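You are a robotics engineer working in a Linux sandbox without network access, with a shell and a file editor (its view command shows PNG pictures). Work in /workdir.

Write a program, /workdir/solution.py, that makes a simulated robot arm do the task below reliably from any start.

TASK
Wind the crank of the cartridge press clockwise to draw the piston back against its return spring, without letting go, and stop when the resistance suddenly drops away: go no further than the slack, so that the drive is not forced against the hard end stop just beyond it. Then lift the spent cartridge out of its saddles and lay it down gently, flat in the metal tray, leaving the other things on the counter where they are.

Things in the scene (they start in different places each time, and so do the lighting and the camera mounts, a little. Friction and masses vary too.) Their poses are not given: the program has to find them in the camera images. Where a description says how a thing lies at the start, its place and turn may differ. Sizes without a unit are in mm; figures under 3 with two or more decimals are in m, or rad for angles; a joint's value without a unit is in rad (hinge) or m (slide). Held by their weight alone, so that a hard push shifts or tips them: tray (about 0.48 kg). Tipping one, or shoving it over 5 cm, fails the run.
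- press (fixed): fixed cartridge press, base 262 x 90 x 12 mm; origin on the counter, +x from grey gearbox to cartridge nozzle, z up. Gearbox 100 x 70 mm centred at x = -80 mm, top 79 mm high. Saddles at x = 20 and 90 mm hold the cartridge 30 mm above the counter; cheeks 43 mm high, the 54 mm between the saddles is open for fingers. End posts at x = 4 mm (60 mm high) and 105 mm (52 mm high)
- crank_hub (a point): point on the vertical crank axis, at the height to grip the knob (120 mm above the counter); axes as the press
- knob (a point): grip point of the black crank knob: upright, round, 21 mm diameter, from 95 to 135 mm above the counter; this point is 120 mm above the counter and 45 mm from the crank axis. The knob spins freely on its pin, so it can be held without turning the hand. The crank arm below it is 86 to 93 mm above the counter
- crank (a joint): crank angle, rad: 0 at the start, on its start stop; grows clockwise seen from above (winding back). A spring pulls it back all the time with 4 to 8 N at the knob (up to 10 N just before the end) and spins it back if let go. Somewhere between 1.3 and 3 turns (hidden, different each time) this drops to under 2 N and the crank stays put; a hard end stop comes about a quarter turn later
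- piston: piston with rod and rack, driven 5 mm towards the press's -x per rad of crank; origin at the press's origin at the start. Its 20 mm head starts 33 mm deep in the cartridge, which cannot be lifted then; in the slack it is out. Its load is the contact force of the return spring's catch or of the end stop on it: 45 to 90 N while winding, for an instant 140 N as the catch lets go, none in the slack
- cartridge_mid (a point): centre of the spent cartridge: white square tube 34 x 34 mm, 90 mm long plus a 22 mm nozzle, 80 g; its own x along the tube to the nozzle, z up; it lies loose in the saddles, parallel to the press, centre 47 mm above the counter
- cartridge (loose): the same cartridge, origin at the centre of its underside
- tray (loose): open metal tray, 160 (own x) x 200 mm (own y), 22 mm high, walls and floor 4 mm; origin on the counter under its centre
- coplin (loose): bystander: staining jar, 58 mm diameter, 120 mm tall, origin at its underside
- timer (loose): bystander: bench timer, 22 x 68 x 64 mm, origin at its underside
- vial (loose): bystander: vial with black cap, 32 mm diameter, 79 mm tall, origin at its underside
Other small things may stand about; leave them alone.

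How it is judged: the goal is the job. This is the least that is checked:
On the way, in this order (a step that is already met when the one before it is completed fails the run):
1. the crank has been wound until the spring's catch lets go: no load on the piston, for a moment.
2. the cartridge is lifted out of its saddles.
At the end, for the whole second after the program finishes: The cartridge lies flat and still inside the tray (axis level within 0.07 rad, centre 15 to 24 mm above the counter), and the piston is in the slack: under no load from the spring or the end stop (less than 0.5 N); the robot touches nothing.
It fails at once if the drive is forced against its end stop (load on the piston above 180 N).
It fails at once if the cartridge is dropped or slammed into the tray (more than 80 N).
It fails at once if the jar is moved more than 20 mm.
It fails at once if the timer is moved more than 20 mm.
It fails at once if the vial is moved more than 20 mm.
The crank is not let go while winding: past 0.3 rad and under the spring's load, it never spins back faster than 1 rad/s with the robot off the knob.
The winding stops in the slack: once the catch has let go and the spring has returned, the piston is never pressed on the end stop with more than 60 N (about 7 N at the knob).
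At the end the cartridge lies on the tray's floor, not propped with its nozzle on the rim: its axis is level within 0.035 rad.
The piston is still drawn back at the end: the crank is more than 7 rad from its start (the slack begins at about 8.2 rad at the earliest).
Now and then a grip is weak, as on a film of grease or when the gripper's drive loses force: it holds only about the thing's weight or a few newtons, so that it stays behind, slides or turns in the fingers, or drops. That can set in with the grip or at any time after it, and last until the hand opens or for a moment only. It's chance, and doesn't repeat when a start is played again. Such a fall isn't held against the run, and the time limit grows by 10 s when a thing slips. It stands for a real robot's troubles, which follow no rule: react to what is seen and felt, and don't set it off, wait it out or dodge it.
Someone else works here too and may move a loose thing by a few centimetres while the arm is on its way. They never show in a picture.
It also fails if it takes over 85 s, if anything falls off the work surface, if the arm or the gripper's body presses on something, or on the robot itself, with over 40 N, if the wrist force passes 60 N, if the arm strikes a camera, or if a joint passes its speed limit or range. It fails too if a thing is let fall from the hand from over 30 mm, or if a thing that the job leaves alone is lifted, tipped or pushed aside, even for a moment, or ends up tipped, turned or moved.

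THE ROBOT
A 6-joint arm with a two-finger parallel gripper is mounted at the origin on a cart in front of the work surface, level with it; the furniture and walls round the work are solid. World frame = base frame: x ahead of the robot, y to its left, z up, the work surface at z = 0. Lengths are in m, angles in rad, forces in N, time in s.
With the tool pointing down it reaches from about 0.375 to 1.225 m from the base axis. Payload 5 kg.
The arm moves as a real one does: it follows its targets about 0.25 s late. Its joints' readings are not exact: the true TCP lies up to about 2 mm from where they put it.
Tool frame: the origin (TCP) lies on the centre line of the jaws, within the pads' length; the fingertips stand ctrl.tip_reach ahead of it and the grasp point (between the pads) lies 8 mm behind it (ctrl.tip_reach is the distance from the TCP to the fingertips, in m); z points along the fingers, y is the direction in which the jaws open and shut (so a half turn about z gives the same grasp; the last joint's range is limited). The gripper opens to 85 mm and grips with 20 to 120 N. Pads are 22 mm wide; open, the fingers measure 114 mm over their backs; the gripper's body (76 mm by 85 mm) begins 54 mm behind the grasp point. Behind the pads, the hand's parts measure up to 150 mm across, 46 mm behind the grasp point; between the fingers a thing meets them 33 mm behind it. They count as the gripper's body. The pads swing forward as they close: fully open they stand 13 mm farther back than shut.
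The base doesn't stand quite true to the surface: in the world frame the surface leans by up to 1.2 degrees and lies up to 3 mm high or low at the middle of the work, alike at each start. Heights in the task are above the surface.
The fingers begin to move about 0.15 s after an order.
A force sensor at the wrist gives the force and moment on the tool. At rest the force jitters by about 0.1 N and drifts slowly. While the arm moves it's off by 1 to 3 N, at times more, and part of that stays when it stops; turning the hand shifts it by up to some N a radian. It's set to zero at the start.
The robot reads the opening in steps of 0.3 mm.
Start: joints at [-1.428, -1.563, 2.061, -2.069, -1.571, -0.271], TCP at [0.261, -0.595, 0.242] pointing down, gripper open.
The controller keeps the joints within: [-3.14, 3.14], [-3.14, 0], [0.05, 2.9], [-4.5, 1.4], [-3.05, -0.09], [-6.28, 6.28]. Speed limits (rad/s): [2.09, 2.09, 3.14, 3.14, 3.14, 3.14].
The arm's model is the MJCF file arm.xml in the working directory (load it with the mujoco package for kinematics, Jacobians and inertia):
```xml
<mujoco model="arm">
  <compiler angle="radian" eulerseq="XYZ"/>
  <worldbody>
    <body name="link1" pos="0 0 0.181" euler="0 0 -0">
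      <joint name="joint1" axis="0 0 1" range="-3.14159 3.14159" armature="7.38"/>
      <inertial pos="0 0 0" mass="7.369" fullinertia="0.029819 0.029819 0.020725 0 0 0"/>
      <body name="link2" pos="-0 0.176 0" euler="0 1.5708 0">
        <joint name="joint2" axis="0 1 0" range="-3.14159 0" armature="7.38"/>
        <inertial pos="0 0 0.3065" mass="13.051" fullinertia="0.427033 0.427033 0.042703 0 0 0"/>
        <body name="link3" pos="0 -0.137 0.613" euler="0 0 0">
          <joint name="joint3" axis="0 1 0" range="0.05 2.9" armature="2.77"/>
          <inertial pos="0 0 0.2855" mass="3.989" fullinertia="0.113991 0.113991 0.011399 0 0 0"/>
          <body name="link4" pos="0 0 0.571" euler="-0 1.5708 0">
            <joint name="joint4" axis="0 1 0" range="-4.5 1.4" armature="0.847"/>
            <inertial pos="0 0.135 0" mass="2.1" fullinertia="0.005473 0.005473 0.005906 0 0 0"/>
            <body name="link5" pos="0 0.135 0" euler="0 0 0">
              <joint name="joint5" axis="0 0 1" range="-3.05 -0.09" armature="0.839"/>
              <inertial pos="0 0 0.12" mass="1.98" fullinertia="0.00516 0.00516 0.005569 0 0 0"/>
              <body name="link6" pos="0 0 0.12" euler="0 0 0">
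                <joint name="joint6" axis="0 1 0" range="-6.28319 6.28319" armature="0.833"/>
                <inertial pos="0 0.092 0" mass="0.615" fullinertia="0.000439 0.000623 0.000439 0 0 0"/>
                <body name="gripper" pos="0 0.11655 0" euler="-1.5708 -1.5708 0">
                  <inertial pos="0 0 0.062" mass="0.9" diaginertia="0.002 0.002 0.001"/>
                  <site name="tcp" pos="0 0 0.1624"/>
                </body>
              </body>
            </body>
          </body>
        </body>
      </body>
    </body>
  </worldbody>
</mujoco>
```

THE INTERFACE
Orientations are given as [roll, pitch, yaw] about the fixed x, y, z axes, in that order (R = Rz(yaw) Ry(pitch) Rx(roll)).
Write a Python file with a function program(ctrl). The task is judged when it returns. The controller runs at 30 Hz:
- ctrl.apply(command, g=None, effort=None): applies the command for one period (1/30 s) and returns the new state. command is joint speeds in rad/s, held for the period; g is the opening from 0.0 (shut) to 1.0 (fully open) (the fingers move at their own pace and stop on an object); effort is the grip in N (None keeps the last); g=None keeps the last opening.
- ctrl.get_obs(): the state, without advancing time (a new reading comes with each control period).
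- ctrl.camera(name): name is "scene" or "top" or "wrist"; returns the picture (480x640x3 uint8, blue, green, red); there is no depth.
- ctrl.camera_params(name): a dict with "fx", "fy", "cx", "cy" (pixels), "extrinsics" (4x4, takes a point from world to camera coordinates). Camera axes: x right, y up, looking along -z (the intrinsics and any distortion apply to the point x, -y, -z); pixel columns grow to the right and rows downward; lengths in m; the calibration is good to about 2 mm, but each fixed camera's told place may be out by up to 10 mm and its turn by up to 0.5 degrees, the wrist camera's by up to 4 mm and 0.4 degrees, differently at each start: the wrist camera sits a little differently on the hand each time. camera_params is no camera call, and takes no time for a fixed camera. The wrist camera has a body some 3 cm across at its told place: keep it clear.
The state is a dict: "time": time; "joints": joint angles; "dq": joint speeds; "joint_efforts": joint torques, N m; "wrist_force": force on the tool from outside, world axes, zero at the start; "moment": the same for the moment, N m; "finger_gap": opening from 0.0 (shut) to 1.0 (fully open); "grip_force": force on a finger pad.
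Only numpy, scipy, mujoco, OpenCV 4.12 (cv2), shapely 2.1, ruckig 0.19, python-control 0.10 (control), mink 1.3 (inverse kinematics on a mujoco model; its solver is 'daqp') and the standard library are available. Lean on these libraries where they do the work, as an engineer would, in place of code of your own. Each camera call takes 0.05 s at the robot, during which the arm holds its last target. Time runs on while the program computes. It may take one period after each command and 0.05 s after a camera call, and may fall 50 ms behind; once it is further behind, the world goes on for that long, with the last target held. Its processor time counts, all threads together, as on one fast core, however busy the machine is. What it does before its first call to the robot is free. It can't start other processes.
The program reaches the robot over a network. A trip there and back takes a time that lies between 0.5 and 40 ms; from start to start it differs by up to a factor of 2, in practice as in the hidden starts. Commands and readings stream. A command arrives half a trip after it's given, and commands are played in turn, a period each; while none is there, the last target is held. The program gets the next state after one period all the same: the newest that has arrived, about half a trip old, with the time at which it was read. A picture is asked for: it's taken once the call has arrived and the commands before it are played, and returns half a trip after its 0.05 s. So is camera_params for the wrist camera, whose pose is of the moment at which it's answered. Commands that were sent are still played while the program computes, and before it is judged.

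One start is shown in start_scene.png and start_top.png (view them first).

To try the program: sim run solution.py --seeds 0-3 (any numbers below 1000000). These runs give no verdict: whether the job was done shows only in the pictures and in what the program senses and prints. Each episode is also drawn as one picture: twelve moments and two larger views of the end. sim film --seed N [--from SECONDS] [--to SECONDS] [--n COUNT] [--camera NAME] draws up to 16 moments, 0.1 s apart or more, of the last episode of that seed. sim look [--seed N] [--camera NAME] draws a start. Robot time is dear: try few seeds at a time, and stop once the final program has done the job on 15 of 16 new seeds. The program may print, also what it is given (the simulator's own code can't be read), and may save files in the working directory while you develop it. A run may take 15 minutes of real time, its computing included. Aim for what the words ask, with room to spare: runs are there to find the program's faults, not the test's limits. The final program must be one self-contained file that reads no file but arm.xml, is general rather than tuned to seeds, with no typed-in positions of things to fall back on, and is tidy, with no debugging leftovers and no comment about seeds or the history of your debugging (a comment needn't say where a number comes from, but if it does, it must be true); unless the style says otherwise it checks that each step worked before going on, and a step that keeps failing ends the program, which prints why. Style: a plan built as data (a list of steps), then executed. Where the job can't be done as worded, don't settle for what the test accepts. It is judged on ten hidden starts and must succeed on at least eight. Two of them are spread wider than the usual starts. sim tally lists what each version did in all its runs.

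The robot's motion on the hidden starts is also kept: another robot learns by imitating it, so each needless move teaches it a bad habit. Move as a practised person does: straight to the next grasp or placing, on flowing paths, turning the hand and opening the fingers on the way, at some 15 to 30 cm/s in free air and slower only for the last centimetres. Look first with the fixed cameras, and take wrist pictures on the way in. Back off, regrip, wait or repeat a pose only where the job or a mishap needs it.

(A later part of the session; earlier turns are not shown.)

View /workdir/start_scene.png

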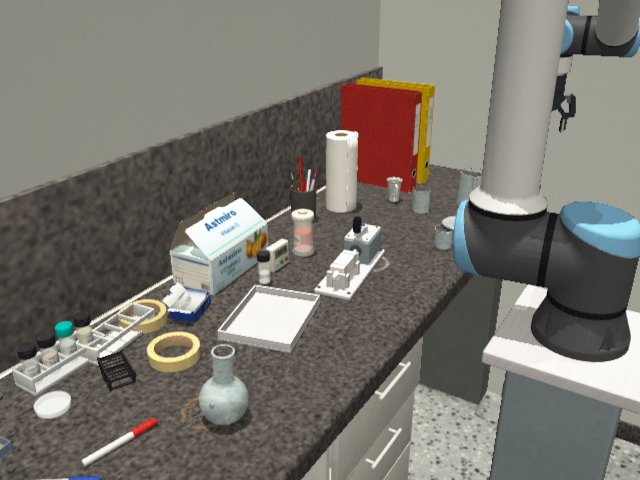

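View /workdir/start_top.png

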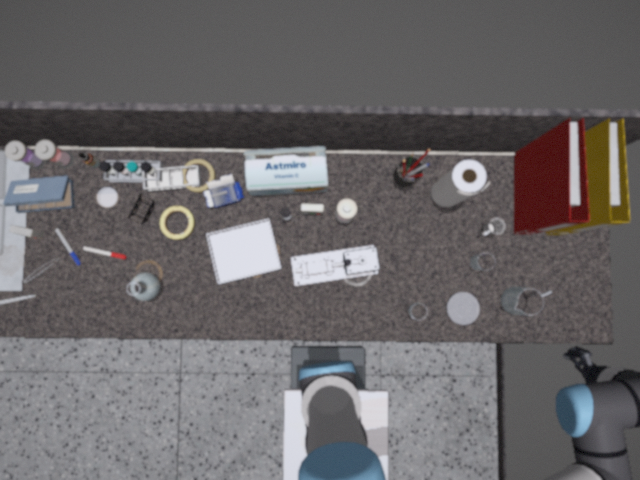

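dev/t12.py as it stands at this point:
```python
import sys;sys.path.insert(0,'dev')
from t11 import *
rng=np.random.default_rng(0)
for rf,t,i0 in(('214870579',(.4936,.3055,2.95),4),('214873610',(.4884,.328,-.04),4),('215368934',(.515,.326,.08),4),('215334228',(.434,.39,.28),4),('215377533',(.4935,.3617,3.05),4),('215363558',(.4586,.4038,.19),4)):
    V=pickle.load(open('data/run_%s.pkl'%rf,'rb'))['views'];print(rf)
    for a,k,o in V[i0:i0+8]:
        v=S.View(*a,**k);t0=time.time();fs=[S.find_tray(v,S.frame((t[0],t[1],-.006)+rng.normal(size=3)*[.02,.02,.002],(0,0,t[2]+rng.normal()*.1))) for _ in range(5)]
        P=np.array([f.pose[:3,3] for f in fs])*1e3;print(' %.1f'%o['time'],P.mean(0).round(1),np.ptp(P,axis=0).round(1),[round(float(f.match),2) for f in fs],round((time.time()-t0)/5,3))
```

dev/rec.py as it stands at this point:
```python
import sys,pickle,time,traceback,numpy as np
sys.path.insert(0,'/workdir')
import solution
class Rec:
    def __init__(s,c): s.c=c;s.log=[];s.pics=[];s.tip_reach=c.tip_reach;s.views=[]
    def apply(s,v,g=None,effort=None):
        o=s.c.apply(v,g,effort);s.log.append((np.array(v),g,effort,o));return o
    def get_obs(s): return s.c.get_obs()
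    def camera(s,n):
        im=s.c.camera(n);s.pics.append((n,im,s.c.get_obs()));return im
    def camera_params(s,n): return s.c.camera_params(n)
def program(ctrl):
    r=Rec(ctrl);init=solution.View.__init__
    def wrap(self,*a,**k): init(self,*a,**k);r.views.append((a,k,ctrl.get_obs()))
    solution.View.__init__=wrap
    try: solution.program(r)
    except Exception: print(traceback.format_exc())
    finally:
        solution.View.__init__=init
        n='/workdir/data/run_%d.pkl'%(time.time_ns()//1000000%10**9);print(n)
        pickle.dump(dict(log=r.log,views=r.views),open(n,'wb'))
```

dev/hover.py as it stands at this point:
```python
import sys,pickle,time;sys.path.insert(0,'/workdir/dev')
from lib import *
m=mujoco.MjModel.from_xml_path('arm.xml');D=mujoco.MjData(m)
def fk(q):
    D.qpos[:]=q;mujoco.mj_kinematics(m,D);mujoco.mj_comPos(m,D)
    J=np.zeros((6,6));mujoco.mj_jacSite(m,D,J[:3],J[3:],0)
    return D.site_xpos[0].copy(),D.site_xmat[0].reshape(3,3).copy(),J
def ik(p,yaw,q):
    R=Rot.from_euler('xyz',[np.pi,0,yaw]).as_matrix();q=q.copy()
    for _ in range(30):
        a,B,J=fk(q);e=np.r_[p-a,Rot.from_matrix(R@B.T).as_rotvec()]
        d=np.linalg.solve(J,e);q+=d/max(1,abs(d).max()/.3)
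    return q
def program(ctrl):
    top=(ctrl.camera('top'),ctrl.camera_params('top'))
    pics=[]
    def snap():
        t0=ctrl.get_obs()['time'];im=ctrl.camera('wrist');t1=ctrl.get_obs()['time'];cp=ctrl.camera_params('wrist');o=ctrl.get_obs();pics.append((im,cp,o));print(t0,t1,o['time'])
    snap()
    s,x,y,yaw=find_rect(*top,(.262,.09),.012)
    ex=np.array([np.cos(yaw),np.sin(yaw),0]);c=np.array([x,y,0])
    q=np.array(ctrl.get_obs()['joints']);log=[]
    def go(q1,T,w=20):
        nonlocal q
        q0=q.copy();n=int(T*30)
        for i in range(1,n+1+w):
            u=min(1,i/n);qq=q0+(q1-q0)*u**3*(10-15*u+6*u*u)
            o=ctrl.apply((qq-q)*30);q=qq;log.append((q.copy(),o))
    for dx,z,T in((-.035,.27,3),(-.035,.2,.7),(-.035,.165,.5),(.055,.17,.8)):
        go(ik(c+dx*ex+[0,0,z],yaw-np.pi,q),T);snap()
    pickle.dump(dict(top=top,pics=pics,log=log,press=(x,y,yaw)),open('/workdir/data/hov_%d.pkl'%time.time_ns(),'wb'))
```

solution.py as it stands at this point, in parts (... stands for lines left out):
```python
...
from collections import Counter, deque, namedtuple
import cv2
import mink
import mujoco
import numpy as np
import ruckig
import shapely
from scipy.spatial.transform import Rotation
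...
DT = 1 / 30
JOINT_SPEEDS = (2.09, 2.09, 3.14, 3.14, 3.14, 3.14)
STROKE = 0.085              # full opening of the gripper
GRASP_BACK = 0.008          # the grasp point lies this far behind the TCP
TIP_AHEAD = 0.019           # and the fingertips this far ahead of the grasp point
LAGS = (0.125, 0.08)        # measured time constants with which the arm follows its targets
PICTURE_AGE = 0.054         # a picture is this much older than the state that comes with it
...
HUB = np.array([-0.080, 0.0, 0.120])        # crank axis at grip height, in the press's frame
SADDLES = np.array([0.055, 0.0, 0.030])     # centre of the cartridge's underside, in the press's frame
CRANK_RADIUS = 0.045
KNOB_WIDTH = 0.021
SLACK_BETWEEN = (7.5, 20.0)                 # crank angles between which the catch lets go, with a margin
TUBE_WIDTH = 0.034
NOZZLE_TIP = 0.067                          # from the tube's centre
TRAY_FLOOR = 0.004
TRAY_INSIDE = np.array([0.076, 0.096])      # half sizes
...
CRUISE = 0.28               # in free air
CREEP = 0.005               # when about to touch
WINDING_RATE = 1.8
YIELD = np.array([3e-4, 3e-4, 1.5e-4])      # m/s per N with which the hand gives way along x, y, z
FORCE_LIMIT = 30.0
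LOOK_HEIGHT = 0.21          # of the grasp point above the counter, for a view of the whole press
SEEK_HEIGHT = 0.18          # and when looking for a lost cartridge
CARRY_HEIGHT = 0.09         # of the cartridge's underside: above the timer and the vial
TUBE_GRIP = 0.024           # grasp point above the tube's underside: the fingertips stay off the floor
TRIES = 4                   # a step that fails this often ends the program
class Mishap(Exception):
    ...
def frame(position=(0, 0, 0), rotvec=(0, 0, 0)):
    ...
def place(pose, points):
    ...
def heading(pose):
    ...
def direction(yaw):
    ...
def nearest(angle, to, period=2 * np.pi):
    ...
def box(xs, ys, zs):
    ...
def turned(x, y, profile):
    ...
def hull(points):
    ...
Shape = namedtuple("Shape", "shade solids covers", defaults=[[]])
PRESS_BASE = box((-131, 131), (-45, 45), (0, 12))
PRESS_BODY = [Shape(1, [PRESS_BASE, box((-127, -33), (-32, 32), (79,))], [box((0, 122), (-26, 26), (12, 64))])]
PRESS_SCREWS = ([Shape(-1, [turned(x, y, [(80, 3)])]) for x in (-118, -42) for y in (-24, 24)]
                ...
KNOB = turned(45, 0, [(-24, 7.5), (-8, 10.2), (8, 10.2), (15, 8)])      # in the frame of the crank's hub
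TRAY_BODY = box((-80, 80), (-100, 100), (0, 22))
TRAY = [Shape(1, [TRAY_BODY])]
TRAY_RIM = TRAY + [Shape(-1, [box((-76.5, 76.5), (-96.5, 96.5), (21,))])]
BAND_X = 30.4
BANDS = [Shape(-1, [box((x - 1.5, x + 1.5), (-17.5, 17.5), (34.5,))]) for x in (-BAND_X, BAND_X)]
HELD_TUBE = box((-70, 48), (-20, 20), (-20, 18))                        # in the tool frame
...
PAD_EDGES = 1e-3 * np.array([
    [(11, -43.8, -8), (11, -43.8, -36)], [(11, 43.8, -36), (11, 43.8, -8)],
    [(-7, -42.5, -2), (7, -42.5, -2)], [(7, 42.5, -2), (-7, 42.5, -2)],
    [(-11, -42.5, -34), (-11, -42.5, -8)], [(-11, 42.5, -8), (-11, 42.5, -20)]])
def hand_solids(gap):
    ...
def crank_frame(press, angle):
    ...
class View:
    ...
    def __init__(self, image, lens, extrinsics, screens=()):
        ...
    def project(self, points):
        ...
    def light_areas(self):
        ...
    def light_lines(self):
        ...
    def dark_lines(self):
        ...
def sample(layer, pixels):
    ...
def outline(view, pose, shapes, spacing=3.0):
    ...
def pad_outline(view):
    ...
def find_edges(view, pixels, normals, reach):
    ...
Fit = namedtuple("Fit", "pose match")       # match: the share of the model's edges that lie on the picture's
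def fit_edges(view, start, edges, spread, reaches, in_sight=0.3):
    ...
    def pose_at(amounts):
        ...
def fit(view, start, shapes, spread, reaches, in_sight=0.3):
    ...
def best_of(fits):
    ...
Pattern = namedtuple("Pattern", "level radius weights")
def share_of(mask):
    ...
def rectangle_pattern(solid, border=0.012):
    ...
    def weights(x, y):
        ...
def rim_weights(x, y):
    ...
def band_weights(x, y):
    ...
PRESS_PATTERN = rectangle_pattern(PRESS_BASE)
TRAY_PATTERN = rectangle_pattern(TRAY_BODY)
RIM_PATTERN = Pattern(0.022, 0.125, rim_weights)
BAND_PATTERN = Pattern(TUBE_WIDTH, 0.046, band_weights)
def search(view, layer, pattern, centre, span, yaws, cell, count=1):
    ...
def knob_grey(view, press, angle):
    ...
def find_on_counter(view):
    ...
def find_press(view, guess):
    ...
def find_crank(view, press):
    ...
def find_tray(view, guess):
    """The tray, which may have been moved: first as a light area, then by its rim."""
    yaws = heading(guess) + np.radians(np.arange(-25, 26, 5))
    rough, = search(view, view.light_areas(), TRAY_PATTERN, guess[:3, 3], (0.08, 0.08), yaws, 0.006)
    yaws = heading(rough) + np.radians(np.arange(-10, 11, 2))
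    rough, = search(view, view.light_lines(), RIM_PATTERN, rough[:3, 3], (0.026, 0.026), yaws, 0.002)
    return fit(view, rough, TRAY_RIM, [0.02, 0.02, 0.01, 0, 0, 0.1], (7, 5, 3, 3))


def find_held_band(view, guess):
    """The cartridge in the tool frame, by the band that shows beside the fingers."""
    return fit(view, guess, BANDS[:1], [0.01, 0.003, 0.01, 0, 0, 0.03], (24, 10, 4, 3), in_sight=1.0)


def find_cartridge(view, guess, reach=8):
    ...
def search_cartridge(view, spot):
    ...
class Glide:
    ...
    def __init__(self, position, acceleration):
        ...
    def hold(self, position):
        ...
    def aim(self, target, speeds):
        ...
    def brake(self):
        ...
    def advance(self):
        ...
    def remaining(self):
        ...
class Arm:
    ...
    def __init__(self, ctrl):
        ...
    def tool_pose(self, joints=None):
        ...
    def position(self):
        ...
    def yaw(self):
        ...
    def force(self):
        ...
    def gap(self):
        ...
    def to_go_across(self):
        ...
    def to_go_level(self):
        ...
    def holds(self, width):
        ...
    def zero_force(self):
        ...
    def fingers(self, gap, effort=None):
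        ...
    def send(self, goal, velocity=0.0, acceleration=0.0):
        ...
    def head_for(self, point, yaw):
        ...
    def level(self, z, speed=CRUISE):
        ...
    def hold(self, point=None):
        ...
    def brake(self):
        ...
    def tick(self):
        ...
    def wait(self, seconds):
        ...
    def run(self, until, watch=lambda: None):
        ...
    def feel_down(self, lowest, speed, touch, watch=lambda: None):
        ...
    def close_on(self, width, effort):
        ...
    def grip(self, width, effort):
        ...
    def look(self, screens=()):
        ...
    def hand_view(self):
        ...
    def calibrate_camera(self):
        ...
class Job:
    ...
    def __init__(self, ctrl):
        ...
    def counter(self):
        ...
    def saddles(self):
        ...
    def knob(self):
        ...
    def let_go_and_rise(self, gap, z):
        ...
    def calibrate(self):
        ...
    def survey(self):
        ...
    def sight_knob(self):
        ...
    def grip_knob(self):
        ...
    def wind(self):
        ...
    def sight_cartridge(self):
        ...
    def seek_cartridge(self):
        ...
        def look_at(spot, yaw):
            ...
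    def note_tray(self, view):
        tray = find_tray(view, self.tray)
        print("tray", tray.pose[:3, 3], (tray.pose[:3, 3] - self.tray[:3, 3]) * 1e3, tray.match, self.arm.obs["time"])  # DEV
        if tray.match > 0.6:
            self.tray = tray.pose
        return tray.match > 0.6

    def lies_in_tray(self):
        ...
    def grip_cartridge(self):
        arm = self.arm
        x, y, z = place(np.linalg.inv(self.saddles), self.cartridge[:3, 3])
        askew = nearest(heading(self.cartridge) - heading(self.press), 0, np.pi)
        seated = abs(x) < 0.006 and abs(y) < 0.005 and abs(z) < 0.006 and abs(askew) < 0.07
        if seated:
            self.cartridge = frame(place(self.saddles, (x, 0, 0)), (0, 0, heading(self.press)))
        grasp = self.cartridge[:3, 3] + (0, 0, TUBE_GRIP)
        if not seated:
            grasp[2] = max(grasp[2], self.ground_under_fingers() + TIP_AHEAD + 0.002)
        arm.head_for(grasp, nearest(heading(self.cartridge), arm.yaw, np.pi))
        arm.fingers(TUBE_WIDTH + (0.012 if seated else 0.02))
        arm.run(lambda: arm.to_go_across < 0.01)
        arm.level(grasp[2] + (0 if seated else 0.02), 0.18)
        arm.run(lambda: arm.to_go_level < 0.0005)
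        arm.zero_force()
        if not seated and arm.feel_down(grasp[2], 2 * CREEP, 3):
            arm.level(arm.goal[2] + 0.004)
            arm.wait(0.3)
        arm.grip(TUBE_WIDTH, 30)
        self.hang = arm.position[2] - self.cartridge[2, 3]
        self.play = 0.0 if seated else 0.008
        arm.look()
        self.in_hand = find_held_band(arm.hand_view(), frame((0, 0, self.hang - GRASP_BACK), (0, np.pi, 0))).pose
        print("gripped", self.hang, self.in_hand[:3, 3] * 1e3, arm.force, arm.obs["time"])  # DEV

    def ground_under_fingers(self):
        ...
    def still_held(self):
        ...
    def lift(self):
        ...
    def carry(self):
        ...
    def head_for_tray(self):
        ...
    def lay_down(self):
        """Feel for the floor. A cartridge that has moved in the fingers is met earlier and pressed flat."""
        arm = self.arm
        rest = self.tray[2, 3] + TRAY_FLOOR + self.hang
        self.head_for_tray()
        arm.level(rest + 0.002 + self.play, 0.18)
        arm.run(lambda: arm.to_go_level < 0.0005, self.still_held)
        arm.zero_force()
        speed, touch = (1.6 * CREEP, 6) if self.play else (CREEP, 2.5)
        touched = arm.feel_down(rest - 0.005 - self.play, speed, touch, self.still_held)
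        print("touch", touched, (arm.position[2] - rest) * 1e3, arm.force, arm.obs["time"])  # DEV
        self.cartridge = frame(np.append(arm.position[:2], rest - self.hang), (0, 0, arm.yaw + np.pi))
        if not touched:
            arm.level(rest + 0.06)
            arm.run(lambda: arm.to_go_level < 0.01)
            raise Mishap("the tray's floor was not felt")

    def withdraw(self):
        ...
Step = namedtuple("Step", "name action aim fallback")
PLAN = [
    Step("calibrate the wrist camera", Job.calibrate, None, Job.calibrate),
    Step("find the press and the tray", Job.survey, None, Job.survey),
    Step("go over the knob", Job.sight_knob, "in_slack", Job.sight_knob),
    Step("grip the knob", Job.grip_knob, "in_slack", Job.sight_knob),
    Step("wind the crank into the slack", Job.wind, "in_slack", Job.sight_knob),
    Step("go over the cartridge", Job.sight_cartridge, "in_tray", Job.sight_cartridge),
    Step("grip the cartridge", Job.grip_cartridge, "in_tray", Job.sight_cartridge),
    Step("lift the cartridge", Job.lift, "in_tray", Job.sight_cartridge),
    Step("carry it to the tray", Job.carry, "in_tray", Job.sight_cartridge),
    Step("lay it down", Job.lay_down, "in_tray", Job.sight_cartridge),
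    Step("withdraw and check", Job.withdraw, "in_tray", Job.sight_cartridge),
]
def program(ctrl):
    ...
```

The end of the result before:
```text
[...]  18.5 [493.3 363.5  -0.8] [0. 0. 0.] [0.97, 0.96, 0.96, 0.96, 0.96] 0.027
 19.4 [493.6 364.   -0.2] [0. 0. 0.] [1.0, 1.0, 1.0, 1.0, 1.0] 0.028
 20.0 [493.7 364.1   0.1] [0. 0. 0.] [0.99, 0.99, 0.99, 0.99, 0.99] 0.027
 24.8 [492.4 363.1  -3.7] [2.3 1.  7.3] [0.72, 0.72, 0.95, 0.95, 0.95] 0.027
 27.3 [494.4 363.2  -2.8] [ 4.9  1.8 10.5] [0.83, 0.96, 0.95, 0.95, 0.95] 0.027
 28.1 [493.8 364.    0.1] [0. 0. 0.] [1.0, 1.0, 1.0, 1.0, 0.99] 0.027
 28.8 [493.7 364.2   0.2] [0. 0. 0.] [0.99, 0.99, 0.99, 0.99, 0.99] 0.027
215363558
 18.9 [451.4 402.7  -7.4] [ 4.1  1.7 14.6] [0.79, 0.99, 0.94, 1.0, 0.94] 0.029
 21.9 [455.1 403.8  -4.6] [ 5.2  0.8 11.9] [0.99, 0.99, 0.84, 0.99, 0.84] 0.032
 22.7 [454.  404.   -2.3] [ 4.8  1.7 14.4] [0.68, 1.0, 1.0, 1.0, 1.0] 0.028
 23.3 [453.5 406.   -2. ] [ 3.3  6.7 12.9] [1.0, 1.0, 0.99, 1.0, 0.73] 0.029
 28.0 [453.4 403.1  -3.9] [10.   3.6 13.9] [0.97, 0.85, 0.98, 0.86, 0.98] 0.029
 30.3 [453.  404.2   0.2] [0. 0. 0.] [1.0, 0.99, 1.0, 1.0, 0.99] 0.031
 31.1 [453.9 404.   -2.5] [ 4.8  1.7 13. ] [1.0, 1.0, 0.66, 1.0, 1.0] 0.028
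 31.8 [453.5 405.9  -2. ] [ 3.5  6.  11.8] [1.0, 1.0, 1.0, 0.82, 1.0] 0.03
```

```bash
cd /workdir; python - <<'E'
s=open('solution.py').read()
i=s.index("    yaws = heading(rough) + np.radians(np.arange(-10");j=s.index("def find_held_band")
s=s[:i]+'''    lines, yaws = view.light_lines(), heading(rough) + np.radians(np.arange(-10, 11, 2))
    rough, = search(view, lines, RIM_PATTERN, rough[:3, 3], (0.026, 0.026), yaws, 0.002)
    return best_of(fit(view, pose, TRAY_RIM, [0.02, 0.02, 0.01, 0, 0, 0.1], (5, 4, 3)) for up in (-0.007, 0, 0.007)
                   for pose in search(view, lines, RIM_PATTERN, rough[:3, 3] + (0, 0, up), (0.012, 0.012),
                                      [heading(rough)], 0.0015))


'''+s[j:]
open('solution.py','w').write(s)
E
python dev/t12.py
```

```text
214870579
 15.7 [493.5 305.6  -0.9] [0. 0. 0.] [0.9, 0.88, 0.89, 0.89, 0.89] 0.056
 18.4 [496.5 300.9   1.4] [0. 0. 0.] [0.95, 0.94, 0.93, 0.94, 0.94] 0.051
214873610
 18.9 [488.4 328.   -1.1] [0. 0. 0.] [0.99, 0.99, 0.99, 0.99, 0.99] 0.046
 21.6 [490.8 324.2   0.6] [0. 0. 0.] [0.99, 0.99, 0.99, 0.99, 0.99] 0.049
215368934
 15.9 [515.2 329.7  -0.6] [0. 0. 0.] [0.96, 0.95, 0.96, 0.95, 0.96] 0.048
 16.0 [515.4 329.2  -0.6] [0. 0. 0.] [0.93, 0.92, 0.93, 0.94, 0.93] 0.049
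 18.9 [516.3 328.9  -0.2] [0. 0. 0.] [0.98, 0.98, 0.98, 0.98, 0.98] 0.047
 19.8 [516.2 329.3   0.5] [0.  0.  0.1] [0.96, 0.95, 0.96, 0.96, 0.96] 0.046
 20.4 [516.  330.   -0.4] [0. 0. 0.] [1.0, 1.0, 1.0, 1.0, 1.0] 0.046
 25.3 [516.3 329.2   0.7] [0. 0. 0.] [0.94, 0.95, 0.95, 0.94, 0.94] 0.055
 27.8 [516.2 329.2   0.4] [0.  0.  0.1] [0.96, 0.96, 0.96, 0.97, 0.97] 0.042
 28.4 [516.1 329.9  -0.4] [0. 0. 0.] [1.0, 1.0, 1.0, 1.0, 1.0] 0.043
215334228
 19.0 [434.3 390.4   0.9] [0. 0. 0.] [0.68, 0.67, 0.67, 0.66, 0.67] 0.046
 22.7 [434.3 391.4   1.5] [0. 0. 0.] [0.97, 0.97, 0.98, 0.97, 0.97] 0.044
 23.4 [434.  391.6   1.6] [0.  0.  0.1] [0.93, 0.94, 0.93, 0.93, 0.93] 0.046
215377533
 15.9 [493.5 362.7  -0.6] [0. 0. 0.] [0.97, 0.97, 0.97, 0.97, 0.96] 0.046
 18.5 [493.3 363.5  -0.8] [0. 0. 0.] [0.97, 0.97, 0.97, 0.97, 0.96] 0.047
 19.4 [493.6 364.   -0.2] [0. 0. 0.] [1.0, 1.0, 1.0, 1.0, 1.0] 0.044
 20.0 [493.7 364.1   0.1] [0. 0. 0.] [0.99, 0.99, 0.99, 0.99, 0.99] 0.046
 24.8 [493.3 363.5  -0.9] [0. 0. 0.] [0.95, 0.95, 0.96, 0.95, 0.95] 0.053
 27.3 [493.4 363.5  -0.7] [0. 0. 0.] [0.95, 0.96, 0.95, 0.95, 0.95] 0.05
 28.1 [493.8 364.    0.1] [0. 0. 0.] [1.0, 1.0, 1.0, 1.0, 0.99] 0.044
 28.8 [493.7 364.2   0.2] [0. 0. 0.] [0.99, 0.99, 0.99, 0.99, 0.99] 0.046
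215363558
 18.9 [452.6 403.2  -2.9] [ 4.1  1.7 14.6] [0.99, 0.99, 1.0, 0.99, 0.93] 0.047
 21.9 [453.  404.2   0.1] [0. 0. 0.] [1.0, 1.0, 1.0, 1.0, 1.0] 0.046
 22.7 [453.  404.4   0.5] [0. 0. 0.] [1.0, 1.0, 1.0, 1.0, 1.0] 0.045
 23.3 [452.8 404.7   0.6] [0. 0. 0.] [0.99, 1.0, 1.0, 1.0, 1.0] 0.045
 28.0 [453. 404.   1.] [0. 0. 0.] [0.98, 0.98, 0.98, 0.97, 0.98] 0.049
 30.3 [453.  404.1   0.2] [0. 0. 0.] [1.0, 0.99, 0.99, 1.0, 1.0] 0.044
 31.1 [453.  404.3   0.1] [0. 0. 0.] [1.0, 1.0, 1.0, 1.0, 1.0] 0.043
 31.8 [452.8 404.7   0.4] [0. 0. 0.] [1.0, 1.0, 1.0, 1.0, 1.0] 0.05
```

```bash
cd /workdir; python - <<'E'
s=open('solution.py').read()
i=s.index("    return best_of(fit(view, pose, TRAY_RIM");j=s.index("def find_held_band")
s=s[:i]+'''    fits = [fit(view, pose, TRAY_RIM, [0.02, 0.02, 0.01, 0, 0, 0.1], (5, 4, 3))
            for up in np.linspace(-0.012, 0.012, 5)
            for pose in search(view, lines, RIM_PATTERN, rough[:3, 3] + (0, 0, up), (0.012, 0.012),
                               [heading(rough)], 0.002)]
    # The edge of the lit floor can pass for a rim further down, so the highest good fit is the true one.
    good = 0.85 * best_of(fits).match
    return max((found for found in fits if found.match >= good), key=lambda found: found.pose[2, 3])


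'''+s[j:]
s=s.replace("tray.match > 0.6","tray.match > 0.45")
open('solution.py','w').write(s)
E
python dev/t12.py | awk '{print}' | cut -c1-100 | grep -v "\[0. 0. 0.\]"; sim run dev/rec.py --seeds 2,4,6,7
```

```text
214870579
214873610
215368934
215334228
215377533
215363558
seed 2: ran (20.41 s, 0.15 s of it while the program computed)
  peaks (forces smoothed over 0.04 s; joint_speed as a share of its limit): {'wrist_N': 14.99, 'joint_speed': 0.26}; upsets: ['tray was moved 19 mm at 15.3 s']
  printed:
    top 0.8709677419354839 0.8205128205128205
    press [ 0.6164 -0.0485 -0.0087] [0.0058 0.0025] 0.9343065693430657 -0.002220525346358082 0.6590909090909091 2.8833
    drop 12.24749999999997 8.655708531969285 12.48898560029081 11.1167
    wound 12.629999999999969 0.5292590060710082 [-0.0936  1.2648  0.2991] 11.5833
    cart [-1.2094 -0.3796  4.9472] 0.9509803921568627
    gripped 0.024241604017997333 [1.3153 0.9348 6.7387] [-0.0281 -0.3077  0.614 ] 13.9417
    tray [ 0.5153  0.3296 -0.0005] [ 14.1084 -13.6585   8.1668] 0.9604130808950087 15.975
    hand [-0.0755 -0.0037 -0.0612] 0.9607843137254902
    touch True -3.6016228546290363 [-1.2068 -0.1064  4.6664] 17.975
    final [ 0.3784  0.5051 -1.0405] 0.96875
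    tray [ 0.5159  0.3287 -0.0001] [ 0.5758 -0.8518  0.463 ] 0.8910714285714286 19.0417
    ends [  0.7639 -76.6411   2.4965  -0.9337  57.3482   2.4965]
    Done: the crank is in the slack and the cartridge lies flat in the tray.
    /workdir/data/run_215622885.pkl
seed 4: ran (20.17 s, 0.16 s of it while the program computed)
  peaks (forces smoothed over 0.04 s; joint_speed as a share of its limit): {'wrist_N': 14.48, 'joint_speed': 0.24}
  printed:
    top 0.8876404494382022 1.0
    press [ 0.6073 -0.1134 -0.0063] [-0.007  -0.0076] 0.9847094801223242 0.0045395254058280265 0.6818181818181818 2.6667
    drop 12.24749999999997 8.586542608517139 16.446546702112585 10.9333
    wound 12.629999999999969 1.333908684742681 [0.0205 1.7989 0.7477] 11.4
    cart [ 0.1539 -1.6215  0.4771] 0.97
    gripped 0.024408337702922868 [ 1.5256  0.7673 11.0304] [-0.1592 -0.0839  0.717 ] 13.7667
    tray [ 0.4935  0.3628 -0.0005] [-6.1287 -0.195   5.8181] 0.9680170575692963 16.0667
    hand [-0.0157 -0.0149 -0.0224] 0.979381443298969
    touch True -1.8739865056822056 [-0.4439  0.2545  3.4283] 17.7333
    final [ 0.7985  0.2658 -1.5169] 0.9789473684210527
    tray [ 0.4934  0.3635 -0.0008] [-0.0722  0.7637 -0.2519] 0.9422310756972112 18.8
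    ends [ -0.7988  78.4788   2.735   -1.0102 -55.521    2.735 ]
    Done: the crank is in the slack and the cartridge lies flat in the tray.
    /workdir/data/run_215622793.pkl
seed 6: ran (18.62 s, 0.16 s of it while the program computed)
  peaks (forces smoothed over 0.04 s; joint_speed as a share of its limit): {'wrist_N': 14.31, 'joint_speed': 0.27}
  printed:
    top 0.9873417721518988 0.9746835443037974
    press [ 0.5444 -0.0687 -0.0057] [-0.015  -0.0016] 0.9393203883495146 0.009348341166550922 0.6521739130434783 2.725
    drop 8.527499999999986 7.917349394464699 11.785840589917143 8.925
    wound 8.909999999999984 0.14564262432885874 [ 0.0518 -0.2797 -0.0246] 9.3917
    cart [-0.1981  0.3813  1.7377] 0.9803921568627451
    gripped 0.024408714754263754 [ 0.5895  0.6325 11.5216] [0.0949 0.0138 0.1288] 12.0333
    tray [0.4078 0.425  0.0001] [ 2.268  -2.5237  5.8189] 0.9979633401221996 14.4
    hand [ 0.0357  0.0372 -0.2612] 0.9504950495049505
    touch True -2.294979080906395 [-0.6334 -0.8059  6.9439] 16.1667
    final [ 0.9278  1.1955 -1.2983] 0.9591836734693877
    tray [0.4077 0.4259 0.0001] [-0.1195  0.839  -0.0154] 0.8512 17.2333
    ends [  1.445  -77.8021   2.7171   0.7603  56.1962   2.7171]
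    Done: the crank is in the slack and the cartridge lies flat in the tray.
    /workdir/data/run_215621538.pkl
seed 7: ran (22.66 s, 0.14 s of it while the program computed)
  peaks (forces smoothed over 0.04 s; joint_speed as a share of its limit): {'wrist_N': 16.05, 'joint_speed': 0.29}
  printed:
    top 1.0 0.9629629629629629
    press [ 0.6078 -0.0846 -0.0073] [0.001  0.0122] 0.9262899262899262 0.01285963921218869 0.6444444444444445 2.75
    drop 15.127499999999962 9.130159317510236 12.539539209260422 12.6167
    wound 15.50999999999996 0.5423243253332239 [ 0.0899 -0.5466 -0.8127] 13.0833
    cart [-0.2247  0.4169  3.9731] 0.9191919191919192
    gripped 0.024384962058701082 [ 0.4122  0.3528 10.1724] [-0.523  -0.1278 -0.1061] 15.75
    tray [ 0.4254  0.3951 -0.0001] [ 2.411  -0.104   7.2013] 0.939453125 18.1833
    hand [-0.0568 -0.0468  0.0714] 0.9504950495049505
    touch True -3.649093238852135 [-2.524  -1.2577  7.8202] 20.2167
    final [ 0.3247  1.2554 -1.2633] 0.9381443298969072
    tray [ 0.4253  0.396  -0.0005] [-0.1182  0.9906 -0.3558] 0.8754325259515571 21.2833
    ends [  0.4708 -77.7319   3.0926   0.3794  56.2681   3.0926]
    Done: the crank is in the slack and the cartridge lies flat in the tray.
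    /workdir/data/run_215626566.pkl
seed 2 drawn, picture: /workdir/pics/film_36_2.png
seed 4 drawn, picture: /workdir/pics/film_36_4.png
seed 6 drawn, picture: /workdir/pics/film_36_6.png
seed 7 drawn, picture: /workdir/pics/film_36_7.png
4 run
```

```bash
cd /workdir; python - <<'E'
s=open('solution.py').read()
s=s.replace("place(self.saddles, (x, 0, 0))","place(self.saddles, (x, 0, z / 2))")
s=s.replace("        if seated:\n","        if seated:      # the cheeks set it straight; for its height, the press and the bands count alike\n")
s=s.replace("rest + 0.002 + self.play","rest + 0.0015 + self.play").replace("rest - 0.005 - self.play","rest - 0.008 - self.play")
open('solution.py','w').write(s)
E
cat > dev/inj.py <<'E'
import sys;sys.path.insert(0,'/workdir/dev');sys.path.insert(0,'/workdir')
import rec,solution as S,numpy as np
def make(kind,when,dur=None):
    st={'on':None,'done':False};jobs=[]
    ji=S.Job.__init__
    def init(s,c): ji(s,c);jobs.append(s)
    S.Job.__init__=init
    ap=rec.Rec.apply
    def apply(s,v,g=None,effort=None):
        j=jobs[-1];t=j.arm.obs['time']
        if st['on'] is None and g==0:
            if kind=='knob' and j.wound>when and not j.in_slack: st['on']=t
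            if kind!='knob' and j.in_hand is not None:
                p=j.arm.position
                if kind=='lift' and p[2]-j.saddles[2,3]-.024>when: st['on']=t
                if kind in('carry','tilt') and np.linalg.norm((p-j.tray[:3,3])[:2])<when: st['on']=t
            if st['on']: print('INJECT',t)
        if st['on'] and t-st['on']<(dur or .35) and g==0: g={'knob':.0215,'tilt':.0345}.get(kind,.038)/.085
        return ap(s,v,g,effort)
    rec.Rec.apply=apply
    return rec.program
E
mk(){ printf "import sys;sys.path.insert(0,'/workdir/dev')\nimport inj\nprogram=inj.make($2)\n" > dev/i_$1.py; }
mk knob "'knob',4.2,0.6"; mk lift "'lift',0.01"; mk mid "'carry',0.28"; mk rim "'carry',0.19"
sim run dev/i_knob.py --seeds 8; sim run dev/i_lift.py --seeds 9; sim run dev/i_mid.py --seeds 10; sim run dev/i_rim.py --seeds 11
```

```text
seed 8: ran (24.22 s, 0.14 s of it while the program computed)
  peaks (forces smoothed over 0.04 s; joint_speed as a share of its limit): {'wrist_N': 19.08, 'joint_speed': 0.32}; upsets: ['tray was moved 16 mm at 19.6 s']
  printed:
    top 0.9615384615384616 0.8987341772151899
    press [ 0.4504 -0.0419 -0.0052] [-0.0053 -0.0013] 0.9348370927318296 0.01381866482445182 0.6444444444444445 2.6417
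    INJECT 6.4417
    7.3 s, 'wind the crank into the slack' failed: the knob slipped out of the fingers
    press [ 0.4497 -0.0412 -0.006 ] [-0.0013 -0.0094] 0.9829351535836177 0.0030987472290562312 0.6590909090909091 8.5667
    drop 9.667499999999983 8.376948933417857 12.516091481367397 15.4333
    wound 10.049999999999981 0.9185244191985227 [-0.3981 -1.1584 -0.0977] 15.9
    cart [-0.527   0.8458  0.6312] 0.9313725490196079
    gripped 0.024318611592308324 [2.3453 1.429  9.5272] [ 0.3846 -0.0298  0.0631] 18.5333
    tray [ 0.4522  0.2946 -0.0012] [ 7.0944 11.2487  4.8018] 0.9693654266958425 20.2667
    hand [ 0.076   0.1723 -0.3558] 0.9405940594059405
    touch True -1.6938016668044884 [-2.6858 -1.244  11.0858] 21.7667
    final [ 0.0279 -0.0938 -1.4303] 0.8969072164948454
    tray [ 0.4519  0.2951 -0.001 ] [-0.2868  0.4688  0.1953] 0.9324090121317158 22.8333
    ends [ -0.056   78.5544   2.3744  -0.6511 -55.4443   2.3744]
    Done: the crank is in the slack and the cartridge lies flat in the tray.
    /workdir/data/run_215712209.pkl
seed 8 drawn, picture: /workdir/pics/film_37_8.png
1 run
seed 9: stopped at 28.19 s: the force at the wrist passed 60 N (28.19 s, 0.8 s of it while the program computed)
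  peaks (forces smoothed over 0.04 s; joint_speed as a share of its limit): {'wrist_N': 60.01, 'joint_speed': 0.25}; upsets: ['tray was moved 22 mm at 16.5 s']
  printed:
    top 0.9886363636363636 0.8717948717948718
    press [ 0.6522 -0.1581 -0.0091] [ 0.005  -0.0183] 0.9078947368421053 -0.030751196349004584 0.6511627906976745 2.65
    drop 11.107499999999977 8.06507467454404 11.288895024628427 10.2833
    wound 11.489999999999975 0.5532302622859123 [-0.5161  2.0009  0.7874] 10.75
    cart [ 0.1343 -0.2584  1.08  ] 0.8627450980392157
    gripped 0.02433709371343178 [1.6376 0.475  9.9062] [ 0.1879 -0.3996  0.9478] 13.1833
    INJECT 13.4833
    14.1 s, 'carry it to the tray' failed: the cartridge slipped out of the fingers
    seek [ 0.671  -0.1092  0.0273] 1.3152566264708487 0.6176470588235294 15.5833
    seek [0.4696 0.2442 0.0266] 0.17968956160393618 0.48863636363636365 17.15
    seek [ 0.592   0.0877 -0.0122] 1.746406486790545 0.3333333333333333 18.2917
    seek [ 0.6615 -0.167  -0.0027] 1.3011340614638338 0.7528089887640449 19.5583
    seek2 [ 0.6784 -0.1091  0.0242] 1.1673573802392494 0.632183908045977 20.425
    20.4 s, 'go over the cartridge' failed: the cartridge is not seen from above
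    seek [ 0.6786 -0.1088  0.0236] 1.1659508914012306 0.6206896551724138 20.5667
    seek [0.4715 0.2261 0.0272] 0.17341284145556812 0.4946236559139785 22.5333
    seek [ 0.4125  0.1743 -0.0067] 0.17489972277253968 0.2112676056338028 23.6667
    seek [ 0.6602 -0.1672 -0.0029] 1.3036589577176194 0.7415730337078652 24.9333
    seek2 [ 0.6789 -0.1094  0.0241] 1.1647683334145258 0.6896551724137931 25.8
    tray [ 0.4955  0.1424 -0.0151] [-34.9586 -79.4323  -6.0322] 0.006138735420503376 25.8
    ends [  47.482  -408.5334   33.2157  122.2008 -297.299    33.2157]
    28.1 s, 'grip the cartridge' failed: the fingers did not close on it
    /workdir/data/run_215763201.pkl
seed 9 drawn, picture: /workdir/pics/film_38_9.png
1 run
seed 10: ran (32.52 s, 0.33 s of it while the program computed)
  peaks (forces smoothed over 0.04 s; joint_speed as a share of its limit): {'wrist_N': 24.55, 'joint_speed': 0.38}
  printed:
    top 0.9886363636363636 0.9746835443037974
    press [ 0.5318 -0.1811 -0.0072] [0.0009 0.0113] 0.9526462395543176 0.01497015065063867 0.6818181818181818 2.325
    drop 13.147499999999969 8.64373567639718 12.1979680554776 11.125
    wound 13.529999999999967 0.21871720431592231 [0.5957 1.2046 0.0133] 11.5917
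    cart [-0.3337 -0.8698  2.5304] 0.97
    gripped 0.02441653900574707 [1.1878 1.3564 9.8991] [ 0.1233 -0.0031  0.5699] 14.0333
    INJECT 15.3333
    16.0 s, 'carry it to the tray' failed: the cartridge slipped out of the fingers
    seek [ 0.4287  0.1416 -0.0057] 0.6238548519673847 0.9058823529411765 17.4667
    seek2 [ 0.4278  0.1432 -0.0042] 0.6181677415605676 0.8620689655172413 19.175
    tray [ 0.4474  0.2899 -0.0002] [-0.8084  1.2747  7.0733] 0.6603325415676959 19.175
    ends [-119.414  -160.1864   -4.0309    6.1018 -113.2634   -4.0309]
    gripped 0.04732681584163775 [-0.2963  2.4586 40.3342] [ 0.0529 -0.1272  1.8816] 23.4583
    tray [ 0.4471  0.291  -0.0007] [-0.2952  1.0398 -0.5504] 0.9921259842519685 25.3667
    hand [ 1.9537 -1.4073 -7.3746] 0.9615384615384616
    touch True -10.117340890499351 [-2.8375 -1.1719 15.2002] 30.1
    final [ 1.5465  0.3226 -2.0575] 0.9894736842105263
    tray [ 0.447   0.2915 -0.0007] [-0.0374  0.528  -0.0332] 0.9591503267973857 31.1333
    ends [  1.6811 -67.6156   1.9756   1.6407  66.3844   1.9756]
    Done: the crank is in the slack and the cartridge lies flat in the tray.
    /workdir/data/run_215818105.pkl
seed 10 drawn, picture: /workdir/pics/film_39_10.png
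1 run
seed 11: ran (33.27 s, 0.33 s of it while the program computed)
  peaks (forces smoothed over 0.04 s; joint_speed as a share of its limit): {'wrist_N': 24.33, 'joint_speed': 0.36}
  printed:
    top 0.9166666666666666 0.7160493827160493
    press [ 0.6204 -0.1249 -0.0079] [-0.0029 -0.0244] 0.7805555555555556 -0.012790139157636826 0.6590909090909091 2.6083
    drop 16.747499999999956 8.858871725858819 13.025081582599555 13.375
    wound 17.129999999999953 0.47066225233712206 [-0.8001  0.658   0.977 ] 13.8417
    cart [-1.1233 -0.5803  0.0162] 0.96
    gripped 0.024283018413270095 [2.9549 0.7079 9.7889] [0.2642 0.1914 0.6968] 16.375
    INJECT 17.8417
    tray [ 0.4414  0.2581 -0.0006] [-0.9781 -2.1741  7.3794] 0.7438330170777988 18.5417
    hand [ 1.5047 -0.6874  0.0986] 0.06060606060606061
    18.6 s, 'lay it down' failed: the cartridge slipped out of the fingers
    seek [ 0.441   0.2094 -0.0013] 1.2805800280918418 0.9333333333333333 19.575
    seek2 [ 0.4424  0.2112 -0.006 ] 1.2829303380632053 0.9512195121951219 20.6167
    tray [ 0.4418  0.2587 -0.0001] [0.3958 0.6377 0.4381] 0.9226519337016574 20.6167
    ends [ -37.1402 -106.9763   -5.9222   22.2158   13.1606   -5.9222]
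    gripped 0.029618523406177287 [-0.2721  0.6334  2.2084] [ 0.1037 -0.287   1.4002] 25.1917
    tray [ 0.4421  0.2591 -0.0008] [ 0.35    0.3791 -0.7041] 0.8929219600725953 26.4917
    hand [ 2.5665  0.0651 -6.8117] 0.9519230769230769
    touch True -9.197253219441697 [-1.7047 -1.1084 10.7927] 30.825
    final [ 1.502  -7.6956 -1.2834] 0.9894736842105263
    tray [0.4425 0.259  0.0001] [ 0.3863 -0.1101  0.9314] 0.9001560062402496 31.8917
    ends [ -0.6083 -74.6964   1.7852   0.2741  59.3007   1.7852]
    Done: the crank is in the slack and the cartridge lies flat in the tray.
    /workdir/data/run_215867014.pkl
seed 11 drawn, picture: /workdir/pics/film_40_11.png
1 run
```

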